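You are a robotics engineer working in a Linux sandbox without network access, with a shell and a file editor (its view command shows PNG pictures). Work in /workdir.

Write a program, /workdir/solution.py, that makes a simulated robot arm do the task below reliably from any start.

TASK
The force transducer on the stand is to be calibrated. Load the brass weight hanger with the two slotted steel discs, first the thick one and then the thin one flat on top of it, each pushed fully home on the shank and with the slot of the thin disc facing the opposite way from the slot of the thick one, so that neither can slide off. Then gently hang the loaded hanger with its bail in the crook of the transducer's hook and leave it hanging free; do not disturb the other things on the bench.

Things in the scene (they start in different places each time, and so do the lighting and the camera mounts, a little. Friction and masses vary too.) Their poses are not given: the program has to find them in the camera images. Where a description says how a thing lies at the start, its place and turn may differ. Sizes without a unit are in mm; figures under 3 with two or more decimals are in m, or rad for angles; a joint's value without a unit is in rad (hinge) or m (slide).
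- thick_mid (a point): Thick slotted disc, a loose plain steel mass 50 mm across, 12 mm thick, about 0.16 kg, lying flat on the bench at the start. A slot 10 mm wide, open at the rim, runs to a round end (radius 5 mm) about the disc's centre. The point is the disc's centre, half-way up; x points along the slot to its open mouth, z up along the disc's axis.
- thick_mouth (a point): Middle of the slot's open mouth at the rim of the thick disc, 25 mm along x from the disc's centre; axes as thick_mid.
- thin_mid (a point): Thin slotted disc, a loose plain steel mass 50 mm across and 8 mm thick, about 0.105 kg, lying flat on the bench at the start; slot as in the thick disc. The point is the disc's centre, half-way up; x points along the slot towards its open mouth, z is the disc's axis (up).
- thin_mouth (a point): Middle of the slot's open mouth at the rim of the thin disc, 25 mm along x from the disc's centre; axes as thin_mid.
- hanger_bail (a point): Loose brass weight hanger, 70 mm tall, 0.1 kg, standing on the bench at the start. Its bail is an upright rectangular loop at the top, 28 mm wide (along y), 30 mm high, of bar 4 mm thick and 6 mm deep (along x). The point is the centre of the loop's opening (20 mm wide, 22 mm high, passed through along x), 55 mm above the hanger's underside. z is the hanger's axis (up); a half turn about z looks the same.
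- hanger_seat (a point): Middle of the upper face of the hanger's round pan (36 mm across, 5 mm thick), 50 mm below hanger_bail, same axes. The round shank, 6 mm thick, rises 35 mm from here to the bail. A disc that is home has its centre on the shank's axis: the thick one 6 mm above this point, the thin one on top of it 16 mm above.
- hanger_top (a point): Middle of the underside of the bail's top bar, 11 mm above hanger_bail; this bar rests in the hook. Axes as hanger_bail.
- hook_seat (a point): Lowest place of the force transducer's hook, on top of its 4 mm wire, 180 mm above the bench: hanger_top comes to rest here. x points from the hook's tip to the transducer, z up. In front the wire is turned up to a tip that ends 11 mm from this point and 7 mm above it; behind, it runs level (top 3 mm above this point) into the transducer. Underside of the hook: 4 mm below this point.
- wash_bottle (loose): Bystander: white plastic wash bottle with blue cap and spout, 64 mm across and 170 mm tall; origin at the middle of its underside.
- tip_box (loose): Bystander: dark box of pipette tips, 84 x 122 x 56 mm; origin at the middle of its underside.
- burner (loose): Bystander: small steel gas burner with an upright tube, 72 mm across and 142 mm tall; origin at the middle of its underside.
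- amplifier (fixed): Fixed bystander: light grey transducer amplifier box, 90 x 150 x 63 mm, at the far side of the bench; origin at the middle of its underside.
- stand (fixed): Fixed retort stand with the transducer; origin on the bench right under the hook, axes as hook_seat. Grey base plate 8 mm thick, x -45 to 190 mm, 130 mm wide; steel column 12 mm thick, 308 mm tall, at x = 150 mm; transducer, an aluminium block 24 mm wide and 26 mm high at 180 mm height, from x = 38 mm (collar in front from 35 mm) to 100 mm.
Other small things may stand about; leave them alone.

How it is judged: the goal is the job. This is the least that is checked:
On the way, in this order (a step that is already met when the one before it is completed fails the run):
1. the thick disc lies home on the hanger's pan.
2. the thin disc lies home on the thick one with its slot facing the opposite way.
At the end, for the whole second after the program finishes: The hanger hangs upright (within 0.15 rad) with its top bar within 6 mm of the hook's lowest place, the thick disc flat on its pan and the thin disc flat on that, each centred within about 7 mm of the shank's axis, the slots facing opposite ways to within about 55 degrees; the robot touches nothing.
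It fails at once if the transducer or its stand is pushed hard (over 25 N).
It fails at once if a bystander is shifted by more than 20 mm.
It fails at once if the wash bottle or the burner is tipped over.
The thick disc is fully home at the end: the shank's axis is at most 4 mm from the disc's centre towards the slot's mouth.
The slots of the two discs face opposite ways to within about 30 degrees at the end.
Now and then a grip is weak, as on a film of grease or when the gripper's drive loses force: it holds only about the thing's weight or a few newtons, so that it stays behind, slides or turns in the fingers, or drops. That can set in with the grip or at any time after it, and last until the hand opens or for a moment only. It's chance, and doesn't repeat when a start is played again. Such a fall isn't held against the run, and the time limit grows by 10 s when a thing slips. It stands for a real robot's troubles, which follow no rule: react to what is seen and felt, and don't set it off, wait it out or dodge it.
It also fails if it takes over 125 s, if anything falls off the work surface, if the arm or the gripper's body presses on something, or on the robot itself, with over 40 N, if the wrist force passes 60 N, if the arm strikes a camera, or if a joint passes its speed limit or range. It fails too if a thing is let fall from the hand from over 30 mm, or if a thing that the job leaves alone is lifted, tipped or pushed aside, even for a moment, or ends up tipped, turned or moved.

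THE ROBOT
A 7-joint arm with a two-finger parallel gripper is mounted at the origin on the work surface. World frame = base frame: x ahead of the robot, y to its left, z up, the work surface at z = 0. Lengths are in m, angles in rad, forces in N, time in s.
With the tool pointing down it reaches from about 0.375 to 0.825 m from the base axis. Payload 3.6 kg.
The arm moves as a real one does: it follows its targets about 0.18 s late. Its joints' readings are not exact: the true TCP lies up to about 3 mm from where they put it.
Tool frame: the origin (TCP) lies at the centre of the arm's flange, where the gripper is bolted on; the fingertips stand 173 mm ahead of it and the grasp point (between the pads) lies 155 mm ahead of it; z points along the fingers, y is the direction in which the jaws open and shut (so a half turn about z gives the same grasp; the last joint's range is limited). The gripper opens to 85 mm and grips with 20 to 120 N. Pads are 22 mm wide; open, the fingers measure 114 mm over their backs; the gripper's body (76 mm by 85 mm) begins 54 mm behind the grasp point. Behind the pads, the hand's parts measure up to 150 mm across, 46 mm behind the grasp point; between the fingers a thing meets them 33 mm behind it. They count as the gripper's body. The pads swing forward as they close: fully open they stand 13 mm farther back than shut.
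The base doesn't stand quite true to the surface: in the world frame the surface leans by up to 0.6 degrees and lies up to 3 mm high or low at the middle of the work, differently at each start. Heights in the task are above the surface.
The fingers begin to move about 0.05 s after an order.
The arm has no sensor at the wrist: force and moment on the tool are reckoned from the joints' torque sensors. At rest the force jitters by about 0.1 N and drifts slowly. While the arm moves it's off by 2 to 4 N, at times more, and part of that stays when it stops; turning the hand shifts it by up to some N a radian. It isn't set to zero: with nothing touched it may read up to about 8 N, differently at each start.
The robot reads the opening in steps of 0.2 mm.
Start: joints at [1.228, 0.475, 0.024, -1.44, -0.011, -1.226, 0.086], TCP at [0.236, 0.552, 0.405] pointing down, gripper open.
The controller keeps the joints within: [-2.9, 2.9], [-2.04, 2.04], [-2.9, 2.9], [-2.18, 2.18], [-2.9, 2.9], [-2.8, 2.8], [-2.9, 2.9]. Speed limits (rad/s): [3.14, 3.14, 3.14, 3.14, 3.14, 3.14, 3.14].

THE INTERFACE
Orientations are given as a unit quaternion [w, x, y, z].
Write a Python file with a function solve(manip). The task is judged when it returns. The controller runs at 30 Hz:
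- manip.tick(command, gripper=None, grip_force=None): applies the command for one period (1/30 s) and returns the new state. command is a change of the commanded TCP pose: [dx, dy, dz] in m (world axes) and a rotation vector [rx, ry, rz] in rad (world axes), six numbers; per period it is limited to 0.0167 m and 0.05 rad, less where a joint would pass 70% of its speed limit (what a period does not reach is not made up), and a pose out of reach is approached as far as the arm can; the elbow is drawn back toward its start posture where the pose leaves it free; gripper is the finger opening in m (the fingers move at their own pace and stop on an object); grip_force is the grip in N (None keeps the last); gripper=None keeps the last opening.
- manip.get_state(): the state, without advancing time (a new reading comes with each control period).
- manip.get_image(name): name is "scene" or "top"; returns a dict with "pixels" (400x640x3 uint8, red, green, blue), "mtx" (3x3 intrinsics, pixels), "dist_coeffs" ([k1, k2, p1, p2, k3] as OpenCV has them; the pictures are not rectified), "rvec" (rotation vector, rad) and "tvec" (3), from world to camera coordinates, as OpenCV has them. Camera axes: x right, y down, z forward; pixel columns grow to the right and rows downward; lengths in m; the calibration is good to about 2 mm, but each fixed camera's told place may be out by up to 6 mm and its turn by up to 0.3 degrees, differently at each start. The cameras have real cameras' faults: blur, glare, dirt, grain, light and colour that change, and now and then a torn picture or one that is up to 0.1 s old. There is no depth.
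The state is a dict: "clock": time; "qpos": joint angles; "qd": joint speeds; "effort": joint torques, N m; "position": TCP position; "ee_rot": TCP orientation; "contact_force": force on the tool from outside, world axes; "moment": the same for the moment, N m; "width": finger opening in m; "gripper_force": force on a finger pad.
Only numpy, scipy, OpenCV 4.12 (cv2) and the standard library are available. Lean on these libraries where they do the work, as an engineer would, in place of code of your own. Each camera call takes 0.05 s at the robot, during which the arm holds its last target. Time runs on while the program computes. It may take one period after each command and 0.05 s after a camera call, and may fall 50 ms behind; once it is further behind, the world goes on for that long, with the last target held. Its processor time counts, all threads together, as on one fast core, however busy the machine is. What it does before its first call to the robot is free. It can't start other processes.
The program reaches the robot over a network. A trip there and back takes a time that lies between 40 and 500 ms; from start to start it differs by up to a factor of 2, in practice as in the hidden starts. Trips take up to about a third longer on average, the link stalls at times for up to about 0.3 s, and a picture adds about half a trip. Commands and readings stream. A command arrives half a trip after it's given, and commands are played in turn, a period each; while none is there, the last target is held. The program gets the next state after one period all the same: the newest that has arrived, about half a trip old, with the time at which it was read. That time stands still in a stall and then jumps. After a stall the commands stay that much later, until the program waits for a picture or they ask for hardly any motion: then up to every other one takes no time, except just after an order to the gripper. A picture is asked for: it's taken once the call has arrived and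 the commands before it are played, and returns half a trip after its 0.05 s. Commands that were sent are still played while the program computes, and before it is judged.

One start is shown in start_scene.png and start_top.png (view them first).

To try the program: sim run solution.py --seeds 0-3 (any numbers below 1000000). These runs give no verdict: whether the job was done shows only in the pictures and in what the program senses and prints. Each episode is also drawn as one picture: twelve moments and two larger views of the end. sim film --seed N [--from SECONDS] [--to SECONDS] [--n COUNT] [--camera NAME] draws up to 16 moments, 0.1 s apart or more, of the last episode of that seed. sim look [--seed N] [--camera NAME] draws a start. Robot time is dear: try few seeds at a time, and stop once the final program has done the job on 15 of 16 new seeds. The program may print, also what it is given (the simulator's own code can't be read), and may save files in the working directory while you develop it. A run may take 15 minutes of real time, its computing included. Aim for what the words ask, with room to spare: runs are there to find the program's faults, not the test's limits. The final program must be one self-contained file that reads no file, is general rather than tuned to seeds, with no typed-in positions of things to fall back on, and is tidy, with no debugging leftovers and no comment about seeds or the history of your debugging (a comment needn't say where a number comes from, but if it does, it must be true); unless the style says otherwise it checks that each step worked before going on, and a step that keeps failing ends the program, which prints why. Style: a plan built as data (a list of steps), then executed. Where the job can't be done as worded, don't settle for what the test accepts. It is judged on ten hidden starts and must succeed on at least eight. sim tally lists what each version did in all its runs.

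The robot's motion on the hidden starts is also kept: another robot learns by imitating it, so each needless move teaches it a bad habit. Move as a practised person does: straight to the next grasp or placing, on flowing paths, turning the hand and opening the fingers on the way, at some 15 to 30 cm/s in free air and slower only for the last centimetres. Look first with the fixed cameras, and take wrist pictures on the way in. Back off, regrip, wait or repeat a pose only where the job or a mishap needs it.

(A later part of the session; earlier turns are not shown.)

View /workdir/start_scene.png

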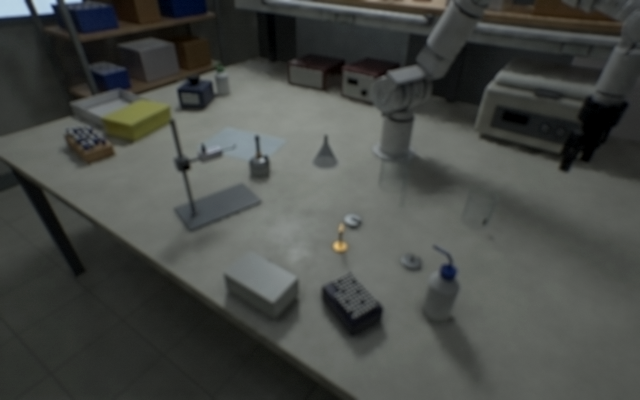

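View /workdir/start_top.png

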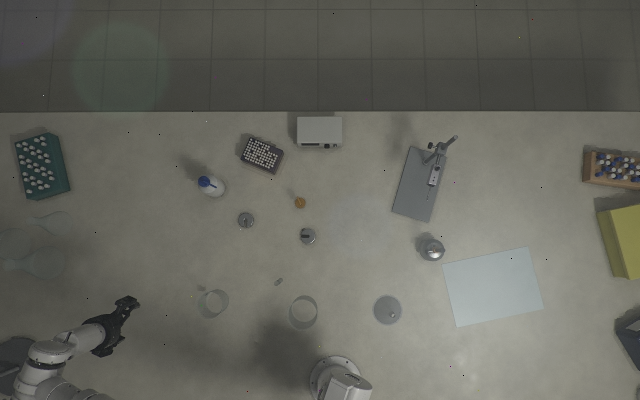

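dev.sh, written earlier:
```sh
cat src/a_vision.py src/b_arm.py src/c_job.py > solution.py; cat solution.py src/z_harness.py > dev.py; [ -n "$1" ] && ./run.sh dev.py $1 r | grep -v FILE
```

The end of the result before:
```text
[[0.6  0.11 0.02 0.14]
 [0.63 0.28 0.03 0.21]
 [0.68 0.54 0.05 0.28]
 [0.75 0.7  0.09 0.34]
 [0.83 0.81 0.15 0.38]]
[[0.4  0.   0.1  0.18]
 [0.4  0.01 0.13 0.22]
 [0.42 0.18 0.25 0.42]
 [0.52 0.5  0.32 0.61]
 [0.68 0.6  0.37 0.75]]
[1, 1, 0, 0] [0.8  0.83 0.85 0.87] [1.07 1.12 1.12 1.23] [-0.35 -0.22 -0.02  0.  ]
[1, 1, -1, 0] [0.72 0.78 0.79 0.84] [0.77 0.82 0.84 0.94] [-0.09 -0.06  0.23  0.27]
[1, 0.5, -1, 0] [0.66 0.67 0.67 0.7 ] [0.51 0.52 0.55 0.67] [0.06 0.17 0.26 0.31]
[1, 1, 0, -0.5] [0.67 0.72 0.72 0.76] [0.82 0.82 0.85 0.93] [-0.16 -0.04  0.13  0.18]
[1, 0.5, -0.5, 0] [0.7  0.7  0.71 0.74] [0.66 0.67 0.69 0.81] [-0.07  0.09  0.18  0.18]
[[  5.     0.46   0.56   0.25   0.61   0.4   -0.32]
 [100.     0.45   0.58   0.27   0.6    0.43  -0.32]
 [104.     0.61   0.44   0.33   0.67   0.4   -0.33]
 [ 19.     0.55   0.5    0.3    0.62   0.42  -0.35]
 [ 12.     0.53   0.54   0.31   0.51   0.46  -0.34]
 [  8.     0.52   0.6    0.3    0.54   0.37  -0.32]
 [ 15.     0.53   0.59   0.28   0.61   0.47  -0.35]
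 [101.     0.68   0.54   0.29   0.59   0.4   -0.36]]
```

```bash
cd /workdir && python3 - <<'E'
from ed import *
span('src/c_job.py','        """Places that may be discs','    def seen_from_top','''        """Places that may be discs; the clearest rings with the barest bench around them come first."""
        posts, grey = np.array(self.bystanders), np.log(plan[::2, ::2].mean(2) + 10)
        rings = [(xy, score - grey[np.abs(length(grid[::2, ::2] - xy) - 0.04) < 0.007].std())
                 for xy, score in find_rings(plan, grid, 12)
                 if score > least and np.all(length(posts[:, :2] - xy) > posts[:, 2] + 0.02)]
        return [xy for xy, _ in sorted(rings, key=lambda ring: -ring[1])]

''')
E
bash dev.sh; time sim look --seed 200 --camera top; python3 -c "
import cv2,glob
print(glob.glob('pics/*200*'),cv2.imread('start_top.png').shape,[cv2.imread(f).shape for f in glob.glob('pics/*200*')])"
```

```text
picture: /workdir/pics/look_2.png
[] (400, 640, 3) []

real	0m2.344s
user	0m0.027s
sys	0m0.004s
```

```bash
cd /workdir && mkdir -p looks; for s in $(seq 200 247); do f=$(sim look --seed $s --camera top | awk '{print $2}'); cp $f looks/$s.png; done; cat > t10.py <<'E'
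from solution import *
import pickle
d=pickle.load(open('data/s3.pkl','rb'))['top'][0];U=[]
for s in range(200,248):
    px=cv2.imread(f'looks/{s}.png');top=Photo([dict(d,pixels=px[...,::-1])]);plan,grid=top.plan_view(SEARCH_AREA,PLATE_H)
    j=Job.__new__(Job);j.bystanders=find_bottle(top,plan,grid)+find_tip_box(top,plan,grid);pan=find_pan(top,plan,grid)
    rings=[xy for xy in j.disc_rings(plan,grid) if length(xy-pan)>PAN_R][:2];pose=find_stand(top,plan,grid)
    o=[p[:2] for p in j.bystanders]+[pan]+rings+[pose[:2]+x*unit(pose[2]) for x in np.arange(0,.26,.05)]
    j.bystanders+=find_burner(top,plan,grid,np.array(o))
    known=[cylinder(np.array(p),p[2]+.03,0,p[3]) for p in j.bystanders]+[cylinder(xy,.09,0,0) for xy in [pan]+rings]+[placed(block((-0.07, 0.22), (-0.09, 0.09), (0, HOOK_H)), pose, pose[2])]
    im=cv2.resize(px,None,fx=3,fy=3,interpolation=2);P=lambda x:np.round((top.project(x)+.5)*3-.5).astype(np.int32)
    for x,y,r,h in j.bystanders:cv2.polylines(im,[P(at([x,y]+r*RING,h if r<.03 else 0))],True,(0,255,0),2)
    for x,y,r,h in find_clutter(top,known):cv2.circle(im,P(at([x,y],0)),3,(0,0,255),-1)
    for r in rings:
        xy,a=fit_disc(top,r,.01);cv2.circle(im,P(at(xy,.01)),36,(255,255,0),2);cv2.line(im,P(at(xy+.03*unit(a),.01)),P(at(xy+.06*unit(a),.01)),(255,255,0),3)
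    cv2.circle(im,P(at(pan,0)),25,(0,255,255),2);cv2.polylines(im,[P(placed(at(PLATE,0),pose,pose[2]))],True,(255,0,255),2)
    U.append(cv2.resize(im[300:1020,450:1500],(330,226),interpolation=3))
cv2.imwrite('pics/b.png',np.vstack([np.hstack(U[i:i+6]) for i in range(0,48,6)]))
E
python3 t10.py
```

View /workdir/pics/b.png

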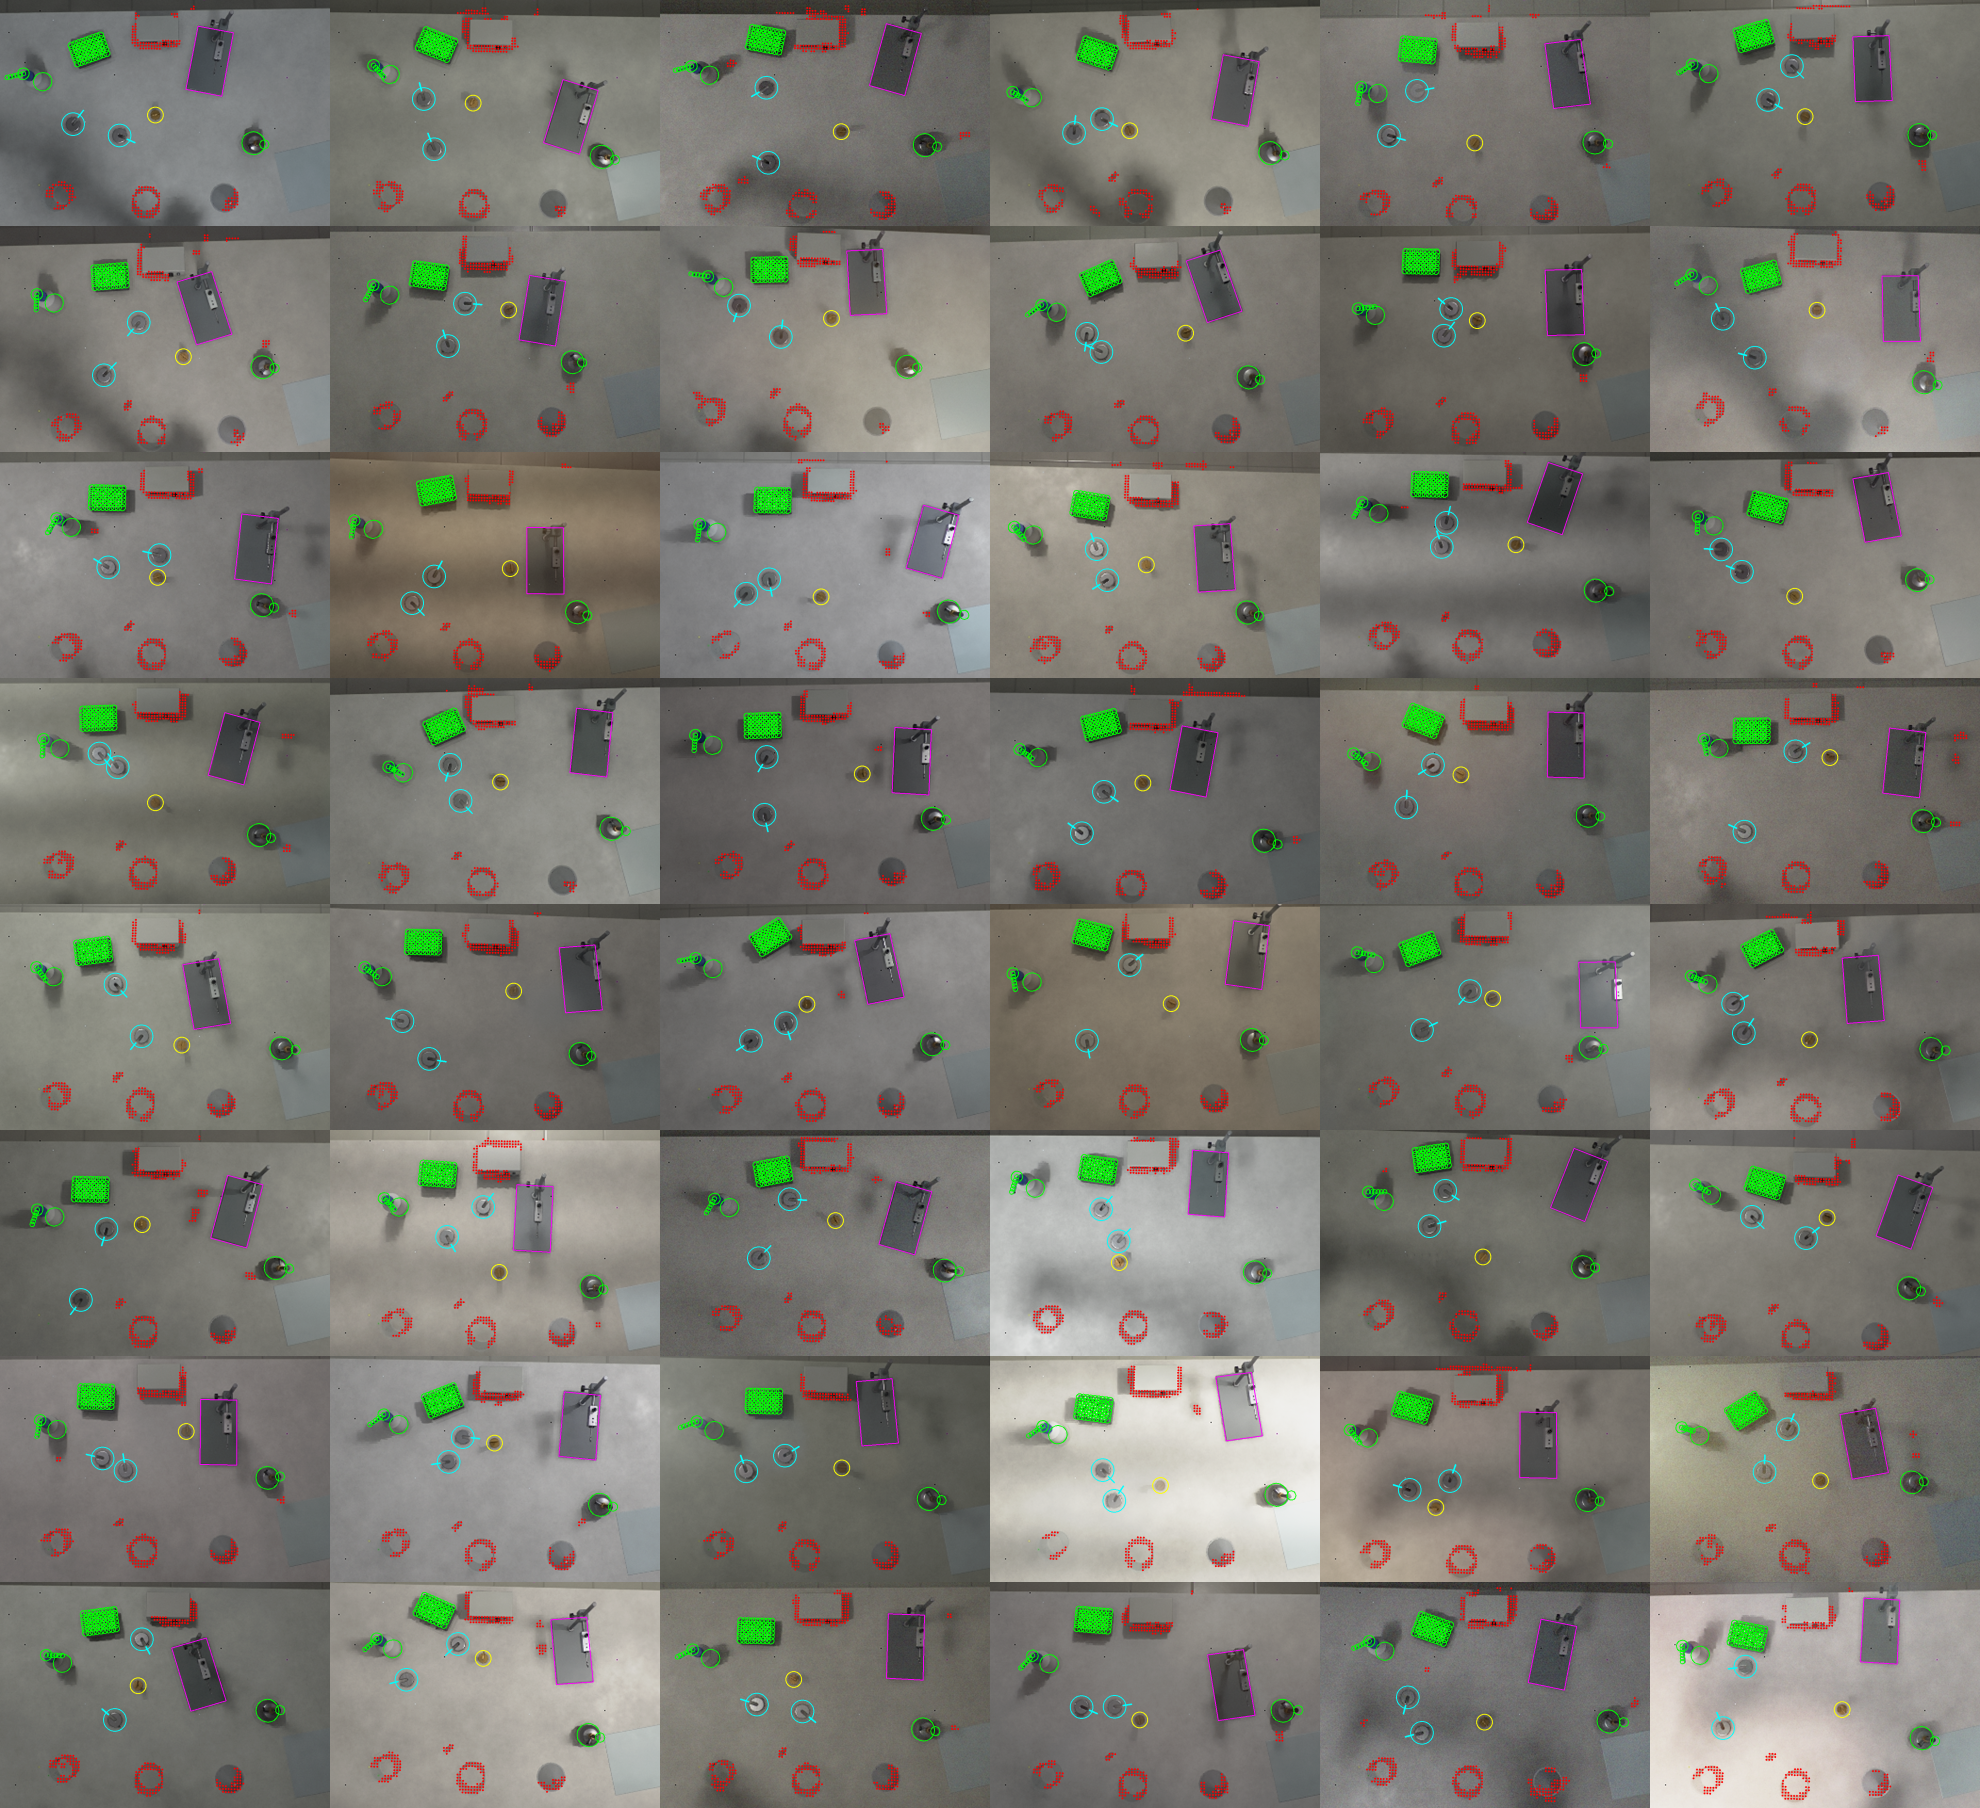

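```bash
cd /workdir && bash dev.sh 101,207,218,233,236; sim tally | tail -2; python3 show.py 101 207 218 233 236
```

View /workdir/pics/a.png

```text
seed 101: ran (72.89 s, 0.92 s of it while the program computed)
  : {'wrist_N': 31.67, 'joint_speed': 0.29}
    Loading the thick disc, attempt 1: the grip went weak.
    The loaded hanger hangs on the hook.
    END 67.925
    t -1.1 | take  | t -1.2 | take  | shank 0.40 -0.5 | t -0.3 | t -0.1 | take  | shank 0.93 -1.0 | t -0.1 | load -1 0.90 | hook 2.1 w27.1 | load 0 0.86 | bail 0.91 | FINAL [-1.3  0.5] 2
seed 207: ran (67.73 s, 1.39 s of it while the program computed)
  : {'wrist_N': 27.18, 'joint_speed': 0.3}
    Loading the thick disc, attempt 1: the grip went weak.
    Loading the thick disc, attempt 2: the grip went weak.
    Loading the thick disc, attempt 3: the hand is not seen where it should be.
    Loading the thick disc, attempt 4: the hand is not seen where it should be.
    Stopped: loading the thick disc failed 4 times.
    END 62.6417
    t 6.1 | take  | t 0.6 | take  | t 0.2 | take  | t 0.7 | take  | bail 0.43 | FINAL [-22.4 -38.5] -85
seed 218: ran (55.84 s, 0.76 s of it while the program computed)
  : {'wrist_N': 23.13, 'joint_speed': 0.31}
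    The loaded hanger hangs on the hook.
    END 50.6083
    t -0.0 | take  | shank 0.36 1.0 | t -1.0 | t -0.4 | take  | shank 0.79 -1.0 | t -0.7 | load 0 0.88 | hook 3.2 w26.9 | load 2 0.93 | bail 0.73 | FINAL [-2.  -4.9] -0
seed 233: ran (53.48 s, 0.81 s of it while the program computed)
  : {'wrist_N': 18.47, 'joint_speed': 0.35}
    The loaded hanger hangs on the hook.
    END 48.5333
    t 3.2 | take  | shank 0.83 1.0 | t -1.7 | t 0.2 | take  | shank 0.62 1.5 | t 0.2 | load 1 0.90 | hook -0.7 w26.7 | load 1 0.95 | bail 0.90 | FINAL [-1.9 -0.1] -4
seed 236: ran (55.22 s, 0.86 s of it while the program computed)
  : {'wrist_N': 22.04, 'joint_speed': 0.46}
    The loaded hanger hangs on the hook.
    END 50.4
    t 4.6 | take  | shank 0.40 -1.5 | t -1.6 | t 0.2 | take  | shank 0.92 -0.5 | t -0.5 | load -3 0.79 | hook -0.4 w26.9 | load 0 0.81 | bail 0.85 | FINAL [-2.1  1.5] 9
5 run
version 19, dev.py: 5 runs, on seeds 101,207,218,233,236; peak wrist force 32 N, highest fall 0 mm, largest shift of a thing to be left alone 0 mm
The program as it stands hasn't run.
```

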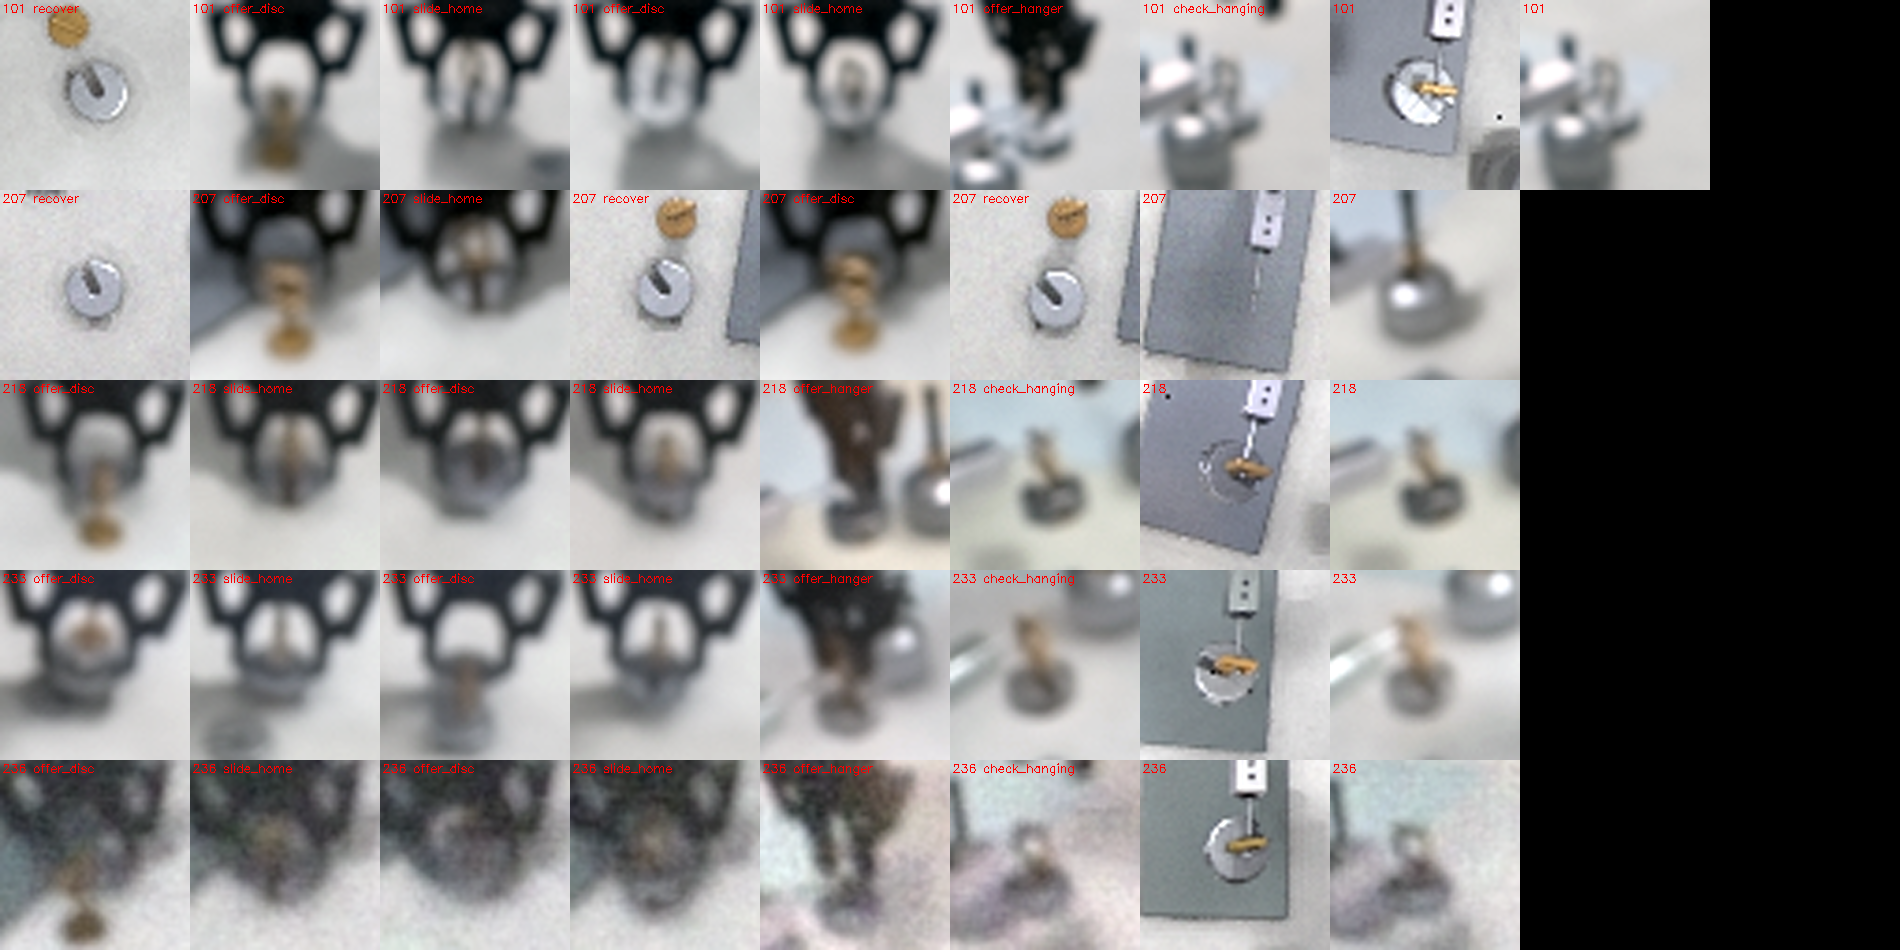

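```bash
cd /workdir && cp solution.py old.py && python3 - <<'E'
from ed import *
sub('src/a_vision.py',('''def fit_hand(photo, state, blur, hidden=()):
    """By how many pixels the hand is seen away from where readings and calibration put it."""
''','''def fit_hand(photo, state, blur, hidden=(), empty=None):
    """By how many pixels the hand is seen away from where readings and calibration put it.

    `empty` is the same camera's picture from before the hand was there.
    """
'''),('''    guess = np.array(cv2.minMaxLoc(cv2.matchTemplate(rgb.mean(2), pattern, cv2.TM_CCOEFF_NORMED))[3]) - 7.0
''','''    behind = blurred(empty.rgb[uv[..., 1], uv[..., 0]].mean(2), 0.7) if empty else np.float32(100)
    match = cv2.matchTemplate(rgb.mean(2) / np.sqrt(behind + 1), pattern, cv2.TM_CCOEFF_NORMED)
    guess = np.array(cv2.minMaxLoc(match)[3]) - 7.0
'''),('''        return [one, u, v, u * u, u * v, v * v, mask, mask * u, mask * v, mask * (1 - mask),
                blurred(shifted(light, p), p[2])]
''','''        bare = linear_light(behind) * (1 - mask)
        return ([bare * f for f in (one, u, v, u * u, u * v, v * v)]
                + [one, mask, mask * u, mask * v, mask * (1 - mask), blurred(shifted(light, p), p[2])])
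'''))
sub('src/c_job.py',('''        offset, middle = fit_hand(scene, state, self.blur, hidden), state["position"] - [0, 0, 0.1]
''','''        offset = fit_hand(scene, state, self.blur, hidden, self.survey.photos["scene"])
        middle = state["position"] - [0, 0, 0.1]
'''))
E
bash dev.sh; cat > t11.py <<'E'
from solution import *
import old,pickle
np.set_printoptions(precision=2,suppress=True,linewidth=200)
U=[]
for s in [3,4,9,10,11,12,13,14,15,16,19,100,101,102,103,104,105,207,218,233,236]:
    log,pics=pickle.load(open(f'data/r{s}.pkl','rb'));e=Photo([p[2] for p in pics[3:5]]);o=[]
    top=Photo([p[2] for p in pics[:3]]);o.append(str(fit_hand(top,pics[0][3],.5)-old.fit_hand(top,pics[0][3],.5)))
    for n,c,im,st,info in pics:
        if n not in('offer_disc','slide_home'):continue
        sc=Photo([im]);h=info['hanger'];tips=st['position']-[0,0,finger_length(st['width'])]
        hid=[cylinder(tips,.03,h[2],tips[2]+THICK),cylinder(h,.016,h[2],HANGER_H)]
        a=old.fit_hand(sc,st,info['blur'],hid);b=fit_hand(sc,st,info['blur'],hid,e);o.append(f'{a}{b}')
        if s in(207,236):
            rgb,uv=sc.window(np.vstack(hand_solids(st)[0]),12);m=sc.silhouette(uv-b,hand_solids(st)[0]);I=cv2.resize(rgb[...,::-1]*1.6,(300,400),interpolation=2).clip(0,255).astype(np.uint8)
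            cv2.drawContours(I,cv2.findContours(np.uint8(cv2.resize(m,(300,400))>.5),1,1)[0],-1,(0,255,0));U.append(I)
    print(s,'  '.join(o))
U+=[U[0]*0]*(-len(U)%4);cv2.imwrite('pics/a.png',np.vstack([np.hstack(U[i:i+4]) for i in range(0,len(U),4)]))
E
python3 t11.py
```

View /workdir/pics/a.png

```text
Traceback (most recent call last):
  File "/workdir/t11.py", line 10, in <module>
    sc=Photo([im]);h=info['hanger'];tips=st['position']-[0,0,finger_length(st['width'])]
                     ~~~~^^^^^^^^^^
TypeError: 'NoneType' object is not subscriptable
```

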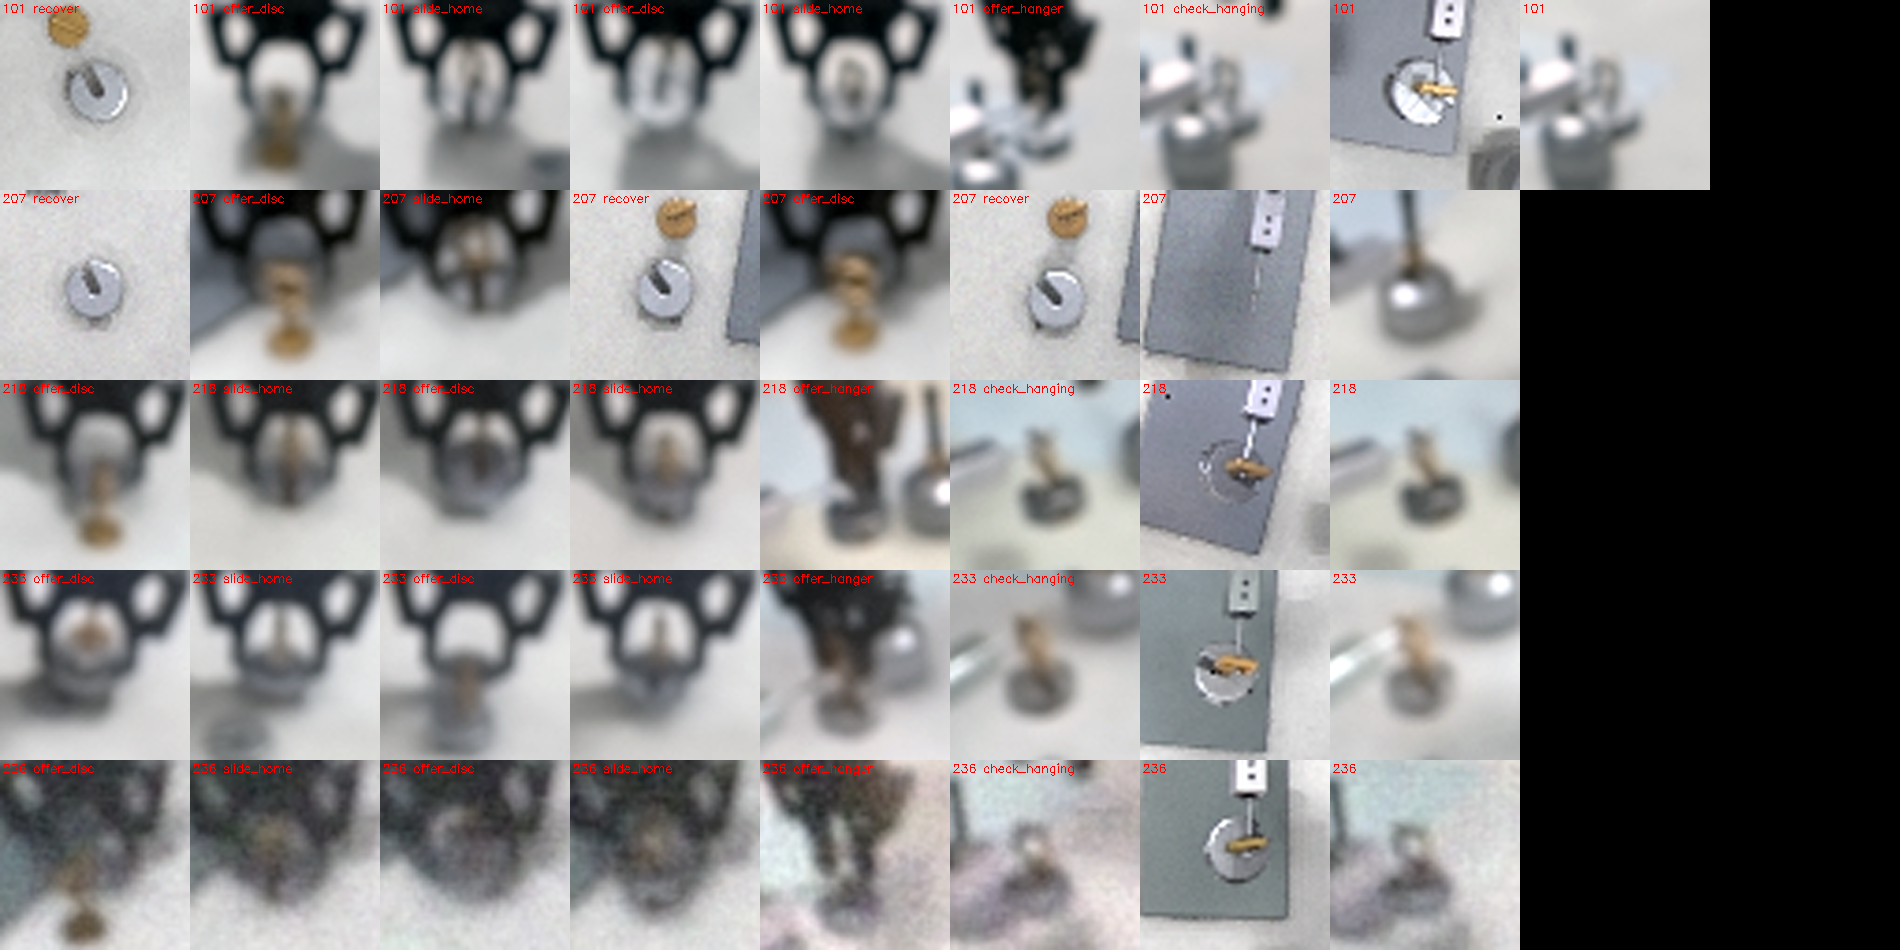

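```bash
cd /workdir && sed -i "s/if n not in('offer_disc','slide_home'):continue/if n not in('offer_disc','slide_home') or not info:continue/" t11.py; python3 t11.py
```

View /workdir/pics/a.png

```text
3 [ 0. -0.]
4 [ 0.02 -0.01]
9 [ 0. -0.]
10 [0.01 0.  ]
11 [-0.03 -0.01]
12 [0.01 0.  ]  [-0.32  1.92][-0.3   1.93]  [-0.3   1.92][-0.29  1.91]  [-0.24  1.48][-0.26  1.59]  [-0.32  1.85][-0.3   1.85]
13 [ 0.02 -0.  ]
14 [0.02 0.  ]  [0.41 1.28][0.39 1.25]  [0.45 1.38][0.42 1.4 ]  [0.36 1.25][0.35 1.24]  [0.49 1.04][0.46 1.07]  [0.32 1.25][0.3  1.27]  [0.29 1.18][0.28 1.19]
15 [-0.01  0.01]  [-0.11  0.99][-0.11  0.96]  [0.08 1.04][0.07 1.1 ]  [-0.07  1.06][-0.07  1.06]  [0.14 1.1 ][0.14 1.17]  [0.16 1.2 ][0.15 1.17]  [0.02 1.08][0.03 1.11]
16 [0.01 0.  ]  [0.86 3.26][0.78 3.31]  [0.86 3.57][0.92 3.2 ]  [0.79 3.14][0.88 3.04]  [0.85 3.57][0.84 3.4 ]
19 [ 0.01 -0.  ]  [ 0.55 -0.3 ][ 0.51 -0.26]  [ 0.6  -0.25][ 0.59 -0.25]  [ 0.61 -0.22][ 0.58 -0.17]  [ 0.63 -0.25][ 0.63 -0.25]  [ 0.54 -0.39][ 0.54 -0.35]  [ 0.58 -0.34][ 0.57 -0.33]
100 [0.01 0.  ]  [ 0.22 -0.65][ 0.24 -0.68]  [ 0.29 -0.76][ 0.29 -0.75]  [ 0.44 -0.72][ 0.41 -0.72]  [ 0.27 -0.8 ][ 0.26 -0.78]
101 [-0.01 -0.01]  [-0.74  0.88][-0.72  0.9 ]  [-0.59  1.17][-0.6   1.17]  [-0.75  1.26][-0.74  1.23]  [-0.75  1.12][-0.75  1.11]
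102 [0.   0.01]  [-0.4  -0.01][-0.43  0.01]  [-0.4   0.03][-0.4   0.09]  [-0.44 -0.04][-0.45  0.05]  [-0.45 -0.02][-0.45  0.03]
103 [0.01 0.  ]  [-2.05  0.43][-2.06  0.45]  [-1.92  0.39][-1.95  0.39]  [-1.92  0.41][-1.96  0.46]  [-1.99  0.3 ][-2.02  0.29]
104 [-0.01 -0.  ]  [0.27 0.71][0.23 0.69]  [0.08 0.54][0.06 0.62]  [0.52 0.39][0.39 0.61]  [0.05 0.47][0.03 0.59]
105 [0.   0.01]  [-0.83 -2.21][-0.83 -2.31]  [-0.78 -2.12][-0.78 -2.35]  [-0.72 -2.44][-0.76 -2.36]  [-0.81 -2.23][-0.81 -2.46]
207 [0.01 0.  ]  [0.16 2.39][ 1.67 15.47]  [ 0.83 -1.77][2.84 9.2 ]  [ 0.54 -2.66][ 9.64 20.2 ]
218 [0.05 0.  ]  [ 1.04 -0.43][ 1.07 -0.47]  [ 1.06 -0.28][ 1.08 -0.34]  [ 1.14 -0.17][ 1.12 -0.25]  [ 1.1  -0.24][ 1.13 -0.3 ]
233 [0.01 0.01]  [-2.1  -0.85][-2.1  -0.84]  [-1.91 -0.93][-1.94 -0.93]  [-1.76 -1.24][-1.77 -1.24]  [-1.88 -1.12][-1.91 -1.1 ]
236 [0.01 0.01]  [-1.97  3.22][-2.15  3.24]  [-2.03  3.42][-2.23  3.24]  [-2.3   3.39][-2.37  3.32]  [-2.15  3.2 ][-2.29  3.24]
```

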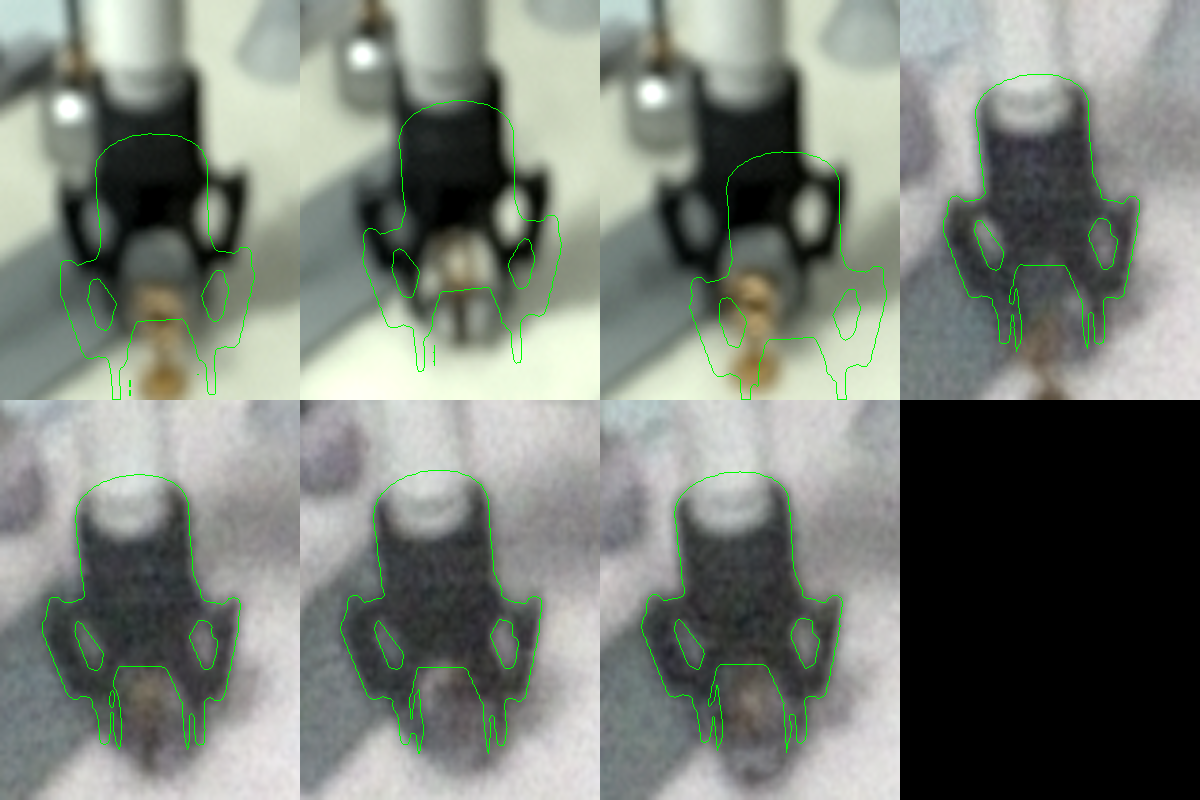

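```bash
cd /workdir && python3 - <<'E'
from ed import *
span('src/a_vision.py','    pattern = -blurred(body, blur)','\n    def draw(p):\n        mask = blurred(shifted(body','''    z = state["position"][2]
    wrist = cylinder(state["position"], 0.05, z - 0.005, z + 0.2)
    in_view = 1 - blurred(photo.silhouette(uv, [wrist, *hidden], 2), 1)
    weight = in_view * cv2.dilate(body, np.ones((9, 9)))
    behind = blurred(empty.rgb[uv[..., 1], uv[..., 0]].mean(2), 0.7) if empty else 100
    outline = np.float32((blurred(body, blur + 3) - blurred(body, blur)) * in_view)[7:-7, 7:-7]
    match = cv2.matchTemplate(np.log(rgb.mean(2) + 20), outline, cv2.TM_CCOEFF)
    guess = np.array(cv2.minMaxLoc(match)[3]) - 7.0
''')
E
bash dev.sh; python3 t11.py; python3 - <<'E'
from solution import *
import old,pickle
for s in range(28):
    d=pickle.load(open(f'data/s{s}.pkl','rb'));t=Photo(d['top'][:3]);print(np.abs(fit_hand(t,d['state'],.5)-old.fit_hand(t,d['state'],.5)).max().round(2),end=' ')
E
cat > t12.py <<'E'
from solution import *
import pickle
np.set_printoptions(precision=1,suppress=True,linewidth=200)
U=[]
def fit_solids(sc,groups,hid,guess,blur):
    al=sum(groups,[]);rgb,uv=sc.window(np.vstack(al),9);flat=ramps(uv)
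    M=[];cov=0
    for g in groups: m=sc.silhouette(uv,g)*(1-cov);cov=cov+m;M.append(m)
    area=cv2.dilate(cov,np.ones((9,9)))*(1-cv2.dilate(sc.silhouette(uv,hid),np.ones((5,5))))
    def draw(p):
        m=[blurred(shifted(x,p),blur) for x in M];return flat+[a*f for a in m for f in flat]
    return fit_layers(draw,linear_light(rgb.mean(2)),guess,1,shifted(area,guess))
for s in [12,14,15,16,19,100,101,102,103,104,105,218,233,236]:
    log,pics=pickle.load(open(f'data/r{s}.pkl','rb'));e=Photo([p[2] for p in pics[3:5]]);top=Photo([p[2] for p in pics[:3]])
    n,c,im,st,info=[p for p in pics if p[0]=='offer_hanger'][-1];sc=Photo([im])
    S=Survey(dict(top=top,scene=e));S.x=info['x'];pred=lambda p:S.pixel('scene',p)-sc.project(p)
    H=info['stand'];yaw=info['syaw'];O=H-[0,0,.18];sol=stand_solids(O,yaw);b=info['blur']
    mid=st['position']-[0,0,.1];tips=st['position']-[0,0,finger_length(st['width'])]
    h=fit_hand(sc,st,b,sol+[cylinder(tips,.027,tips[2]-.045,tips[2]-.015),cylinder(tips,.012,tips[2]-.02,tips[2]+.03)],e)-pred(mid)
    col=placed(np.array([.15,0,0]),O,yaw,O[2])
    c=fit_solids(e,[[cylinder(col,.006,O[2]+.05,O[2]+.308)]],[cylinder(col,.03,O[2]+.16,O[2]+.2),placed(at(PLATE,.008),O,yaw,O[2]),cylinder(col,.02,0,.06)]+sol[:5],pred(col+[0,0,.18]),b)-pred(col+[0,0,.18])
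    O0=O+at(.18*S.x[13:15],0)
    pl=placed(np.vstack([at(PLATE,0),at(PLATE,.008)]),O0,yaw,O[2])
    p=fit_solids(e,[[pl[4:]],[pl]],sol,pred(O),b)-pred(pl.mean(0))
    t=fit_solids(e,[[sol[0][1::2]],[sol[0][4:]],[sol[0]],sol[1:3]],sol[3:],pred(H),b)-pred(H)
    ft=Photo([[p for p in pics if p[1]=='top'][-1][2]]);cr=S.as_told('top',H);bb=fit_bail(ft,cr,cr[2]-BAIL_TOP)[0];F=1e3*placed(at(bb-cr[:2],0),ORIGIN,-yaw)[:2]
    J=np.array([sc.project(H+placed(d*.001,ORIGIN,yaw))-sc.project(H) for d in np.eye(3)]).T
    k=1/length(J[0])
    print(s,'F',F,'hand',h*k,'col',c*k,'plate',p*k,'trans',t*k,'h-c %.1f h-p'%((h-c)[0]*k),(h-p)*k,'J',(J*k).ravel())
E
echo; python3 t12.py
```

```text
3 [0.01 0.01]
4 [ 0.02 -0.01]
9 [ 0. -0.]
10 [0.01 0.01]
11 [-0.03 -0.01]
12 [0.02 0.01]  [-0.32  1.92][-0.3   1.93]  [-0.3   1.92][-0.28  1.93]  [-0.24  1.48][-0.25  1.59]  [-0.32  1.85][-0.29  1.88]
13 [ 0.02 -0.  ]
14 [0.02 0.02]  [0.41 1.28][0.39 1.24]  [0.45 1.38][0.41 1.41]  [0.36 1.25][0.35 1.24]  [0.49 1.04][0.47 1.1 ]  [0.32 1.25][0.29 1.27]  [0.29 1.18][0.26 1.22]
15 [0.01 0.01]  [-0.11  0.99][-0.11  0.96]  [0.08 1.04][0.07 1.1 ]  [-0.07  1.06][-0.07  1.06]  [0.14 1.1 ][0.14 1.17]  [0.16 1.2 ][0.15 1.17]  [0.02 1.08][0.03 1.12]
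16 [0.03 0.01]  [0.86 3.26][0.78 3.31]  [0.86 3.57][0.92 3.2 ]  [0.79 3.14][0.88 3.04]  [0.85 3.57][0.84 3.4 ]
19 [0.02 0.01]  [ 0.55 -0.3 ][ 0.51 -0.27]  [ 0.6  -0.25][ 0.59 -0.25]  [ 0.61 -0.22][ 0.58 -0.17]  [ 0.63 -0.25][ 0.63 -0.24]  [ 0.54 -0.39][ 0.55 -0.35]  [ 0.58 -0.34][ 0.57 -0.33]
100 [0.01 0.  ]  [ 0.22 -0.65][ 0.24 -0.68]  [ 0.29 -0.76][ 0.29 -0.75]  [ 0.44 -0.72][ 0.41 -0.72]  [ 0.27 -0.8 ][ 0.26 -0.78]
101 [ 0.01 -0.  ]  [-0.74  0.88][-0.72  0.9 ]  [-0.59  1.17][-0.6   1.17]  [-0.75  1.26][-0.74  1.23]  [-0.75  1.12][-0.75  1.13]
102 [0.   0.01]  [-0.4  -0.01][-0.43  0.01]  [-0.4   0.03][-0.41  0.09]  [-0.44 -0.04][-0.45  0.05]  [-0.45 -0.02][-0.45  0.03]
103 [0.01 0.  ]  [-2.05  0.43][-2.06  0.45]  [-1.92  0.39][-1.95  0.39]  [-1.92  0.41][-1.96  0.46]  [-1.99  0.3 ][-2.03  0.3 ]
104 [-0.01  0.02]  [0.27 0.71][0.23 0.68]  [0.08 0.54][0.06 0.62]  [0.52 0.39][0.39 0.61]  [0.05 0.47][0.03 0.59]
105 [0.01 0.02]  [-0.83 -2.21][-0.85 -2.23]  [-0.78 -2.12][-0.78 -2.36]  [-0.72 -2.44][-0.75 -2.35]  [-0.81 -2.23][-0.81 -2.47]
207 [0.02 0.02]  [0.16 2.39][ 0.77 -1.79]  [ 0.83 -1.77][ 0.63 -1.72]  [ 0.54 -2.66][ 0.66 -1.71]
218 [0.05 0.  ]  [ 1.04 -0.43][ 1.06 -0.44]  [ 1.06 -0.28][ 1.1  -0.35]  [ 1.14 -0.17][ 1.14 -0.26]  [ 1.1  -0.24][ 1.13 -0.28]
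233 [0.01 0.01]  [-2.1  -0.85][-2.1  -0.84]  [-1.91 -0.93][-1.94 -0.93]  [-1.76 -1.24][-1.77 -1.24]  [-1.88 -1.12][-1.91 -1.1 ]
236 [0.01 0.01]  [-1.97  3.22][-2.14  3.34]  [-2.03  3.42][-2.32  3.47]  [-2.3   3.39][-2.55  3.39]  [-2.15  3.2 ][-2.4   3.38]
0.02 0.0 0.01 0.02 0.05 0.02 0.03 0.02 0.03 0.0 0.01 0.02 0.02 0.02 0.02 0.01 0.03 0.02 0.02 0.02 0.04 0.02 0.02 0.01 0.0 0.12 0.03 0.02 
12 F [-1.1 -2.7] hand [ 0.1 -1.6] col [5.2 2.1] plate [-0.1  1.8] trans [ 13.6 -14.2] h-c -5.1 h-p [ 0.2 -3.3] J [-0.7  0.8 -0.1  0.4  0.3 -0.8]
14 F [-0.7 -0.7] hand [0.2 0.4] col [0.2 0.2] plate [0.9 1.7] trans [ 0.2 -0.5] h-c 0.1 h-p [-0.6 -1.2] J [-0.7  0.7 -0.1  0.4  0.3 -0.8]
15 F [-1.1  1. ] hand [1.  0.7] col [6.5 6.2] plate [3.5 4.6] trans [1.8 2. ] h-c -5.6 h-p [-2.5 -3.9] J [-0.8  0.6 -0.2  0.3  0.3 -0.9]
16 F [-0.9  0.8] hand [-0.9 -1.5] col [1.6 2.8] plate [ 0.6 -1.3] trans [-1.2  8.6] h-c -2.4 h-p [-1.5 -0.2] J [-0.4  0.9 -0.   0.5  0.2 -0.9]
19 F [-0.8  0.6] hand [-0.2 -0.3] col [3.  3.9] plate [0.6 1.6] trans [-1.4 -0.2] h-c -3.2 h-p [-0.8 -1.9] J [-0.7  0.7 -0.1  0.4  0.3 -0.9]
100 F [-1.4 -0.7] hand [-1.3 -1.9] col [ 1.5 -3. ] plate [ 0.7 -1.5] trans [1.9 2.7] h-c -2.7 h-p [-2.  -0.5] J [-0.5  0.9 -0.2  0.4  0.1 -0.9]
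101 F [-1.3  0.5] hand [-1.6 -2.2] col [2.9 3. ] plate [-0.5 -0.9] trans [1.6 5. ] h-c -4.4 h-p [-1.1 -1.2] J [-0.8  0.6 -0.1  0.3  0.3 -0.9]
102 F [-1.  -1.2] hand [0.4 1.9] col [3.2 1.4] plate [2.8 2.7] trans [-3.7  1.1] h-c -2.8 h-p [-2.5 -0.8] J [-0.5  0.8 -0.1  0.5  0.2 -0.8]
103 F [ 0.8 -0.9] hand [ 0.9 -0.4] col [ 0.6 -0.4] plate [-0.2  2.5] trans [-2.3 -0.2] h-c 0.3 h-p [ 1.1 -2.9] J [-0.8  0.6 -0.1  0.4  0.4 -0.8]
104 F [-0.1  0. ] hand [-0.5  0. ] col [1.8 8.8] plate [1.3 2.1] trans [-2.1  1. ] h-c -2.2 h-p [-1.8 -2.1] J [-0.5  0.8 -0.1  0.5  0.2 -0.8]
105 F [-1.7 -0.8] hand [-0.8 -1.5] col [-4.7 -0.9] plate [-1.1 -0.7] trans [0.9 2.2] h-c 3.9 h-p [ 0.3 -0.8] J [-0.7  0.7 -0.1  0.4  0.3 -0.9]
218 F [-2.  -4.9] hand [-1.4 -1.8] col [-1.6  0.1] plate [0.  2.6] trans [-1.7 -1.8] h-c 0.2 h-p [-1.5 -4.4] J [-0.8  0.5 -0.1  0.3  0.4 -0.9]
233 F [-1.9 -0.1] hand [-1.3  0.2] col [0.2 2.1] plate [2.2 3.1] trans [4.2 3.8] h-c -1.4 h-p [-3.5 -2.9] J [-0.7  0.7 -0.2  0.4  0.3 -0.8]
236 F [-2.1  1.5] hand [-0.6 -1.1] col [ 2.1 -1.2] plate [-3.8  0.2] trans [-1.7 12.5] h-c -2.8 h-p [ 3.1 -1.3] J [-0.6  0.8 -0.1  0.4  0.2 -0.9]
```

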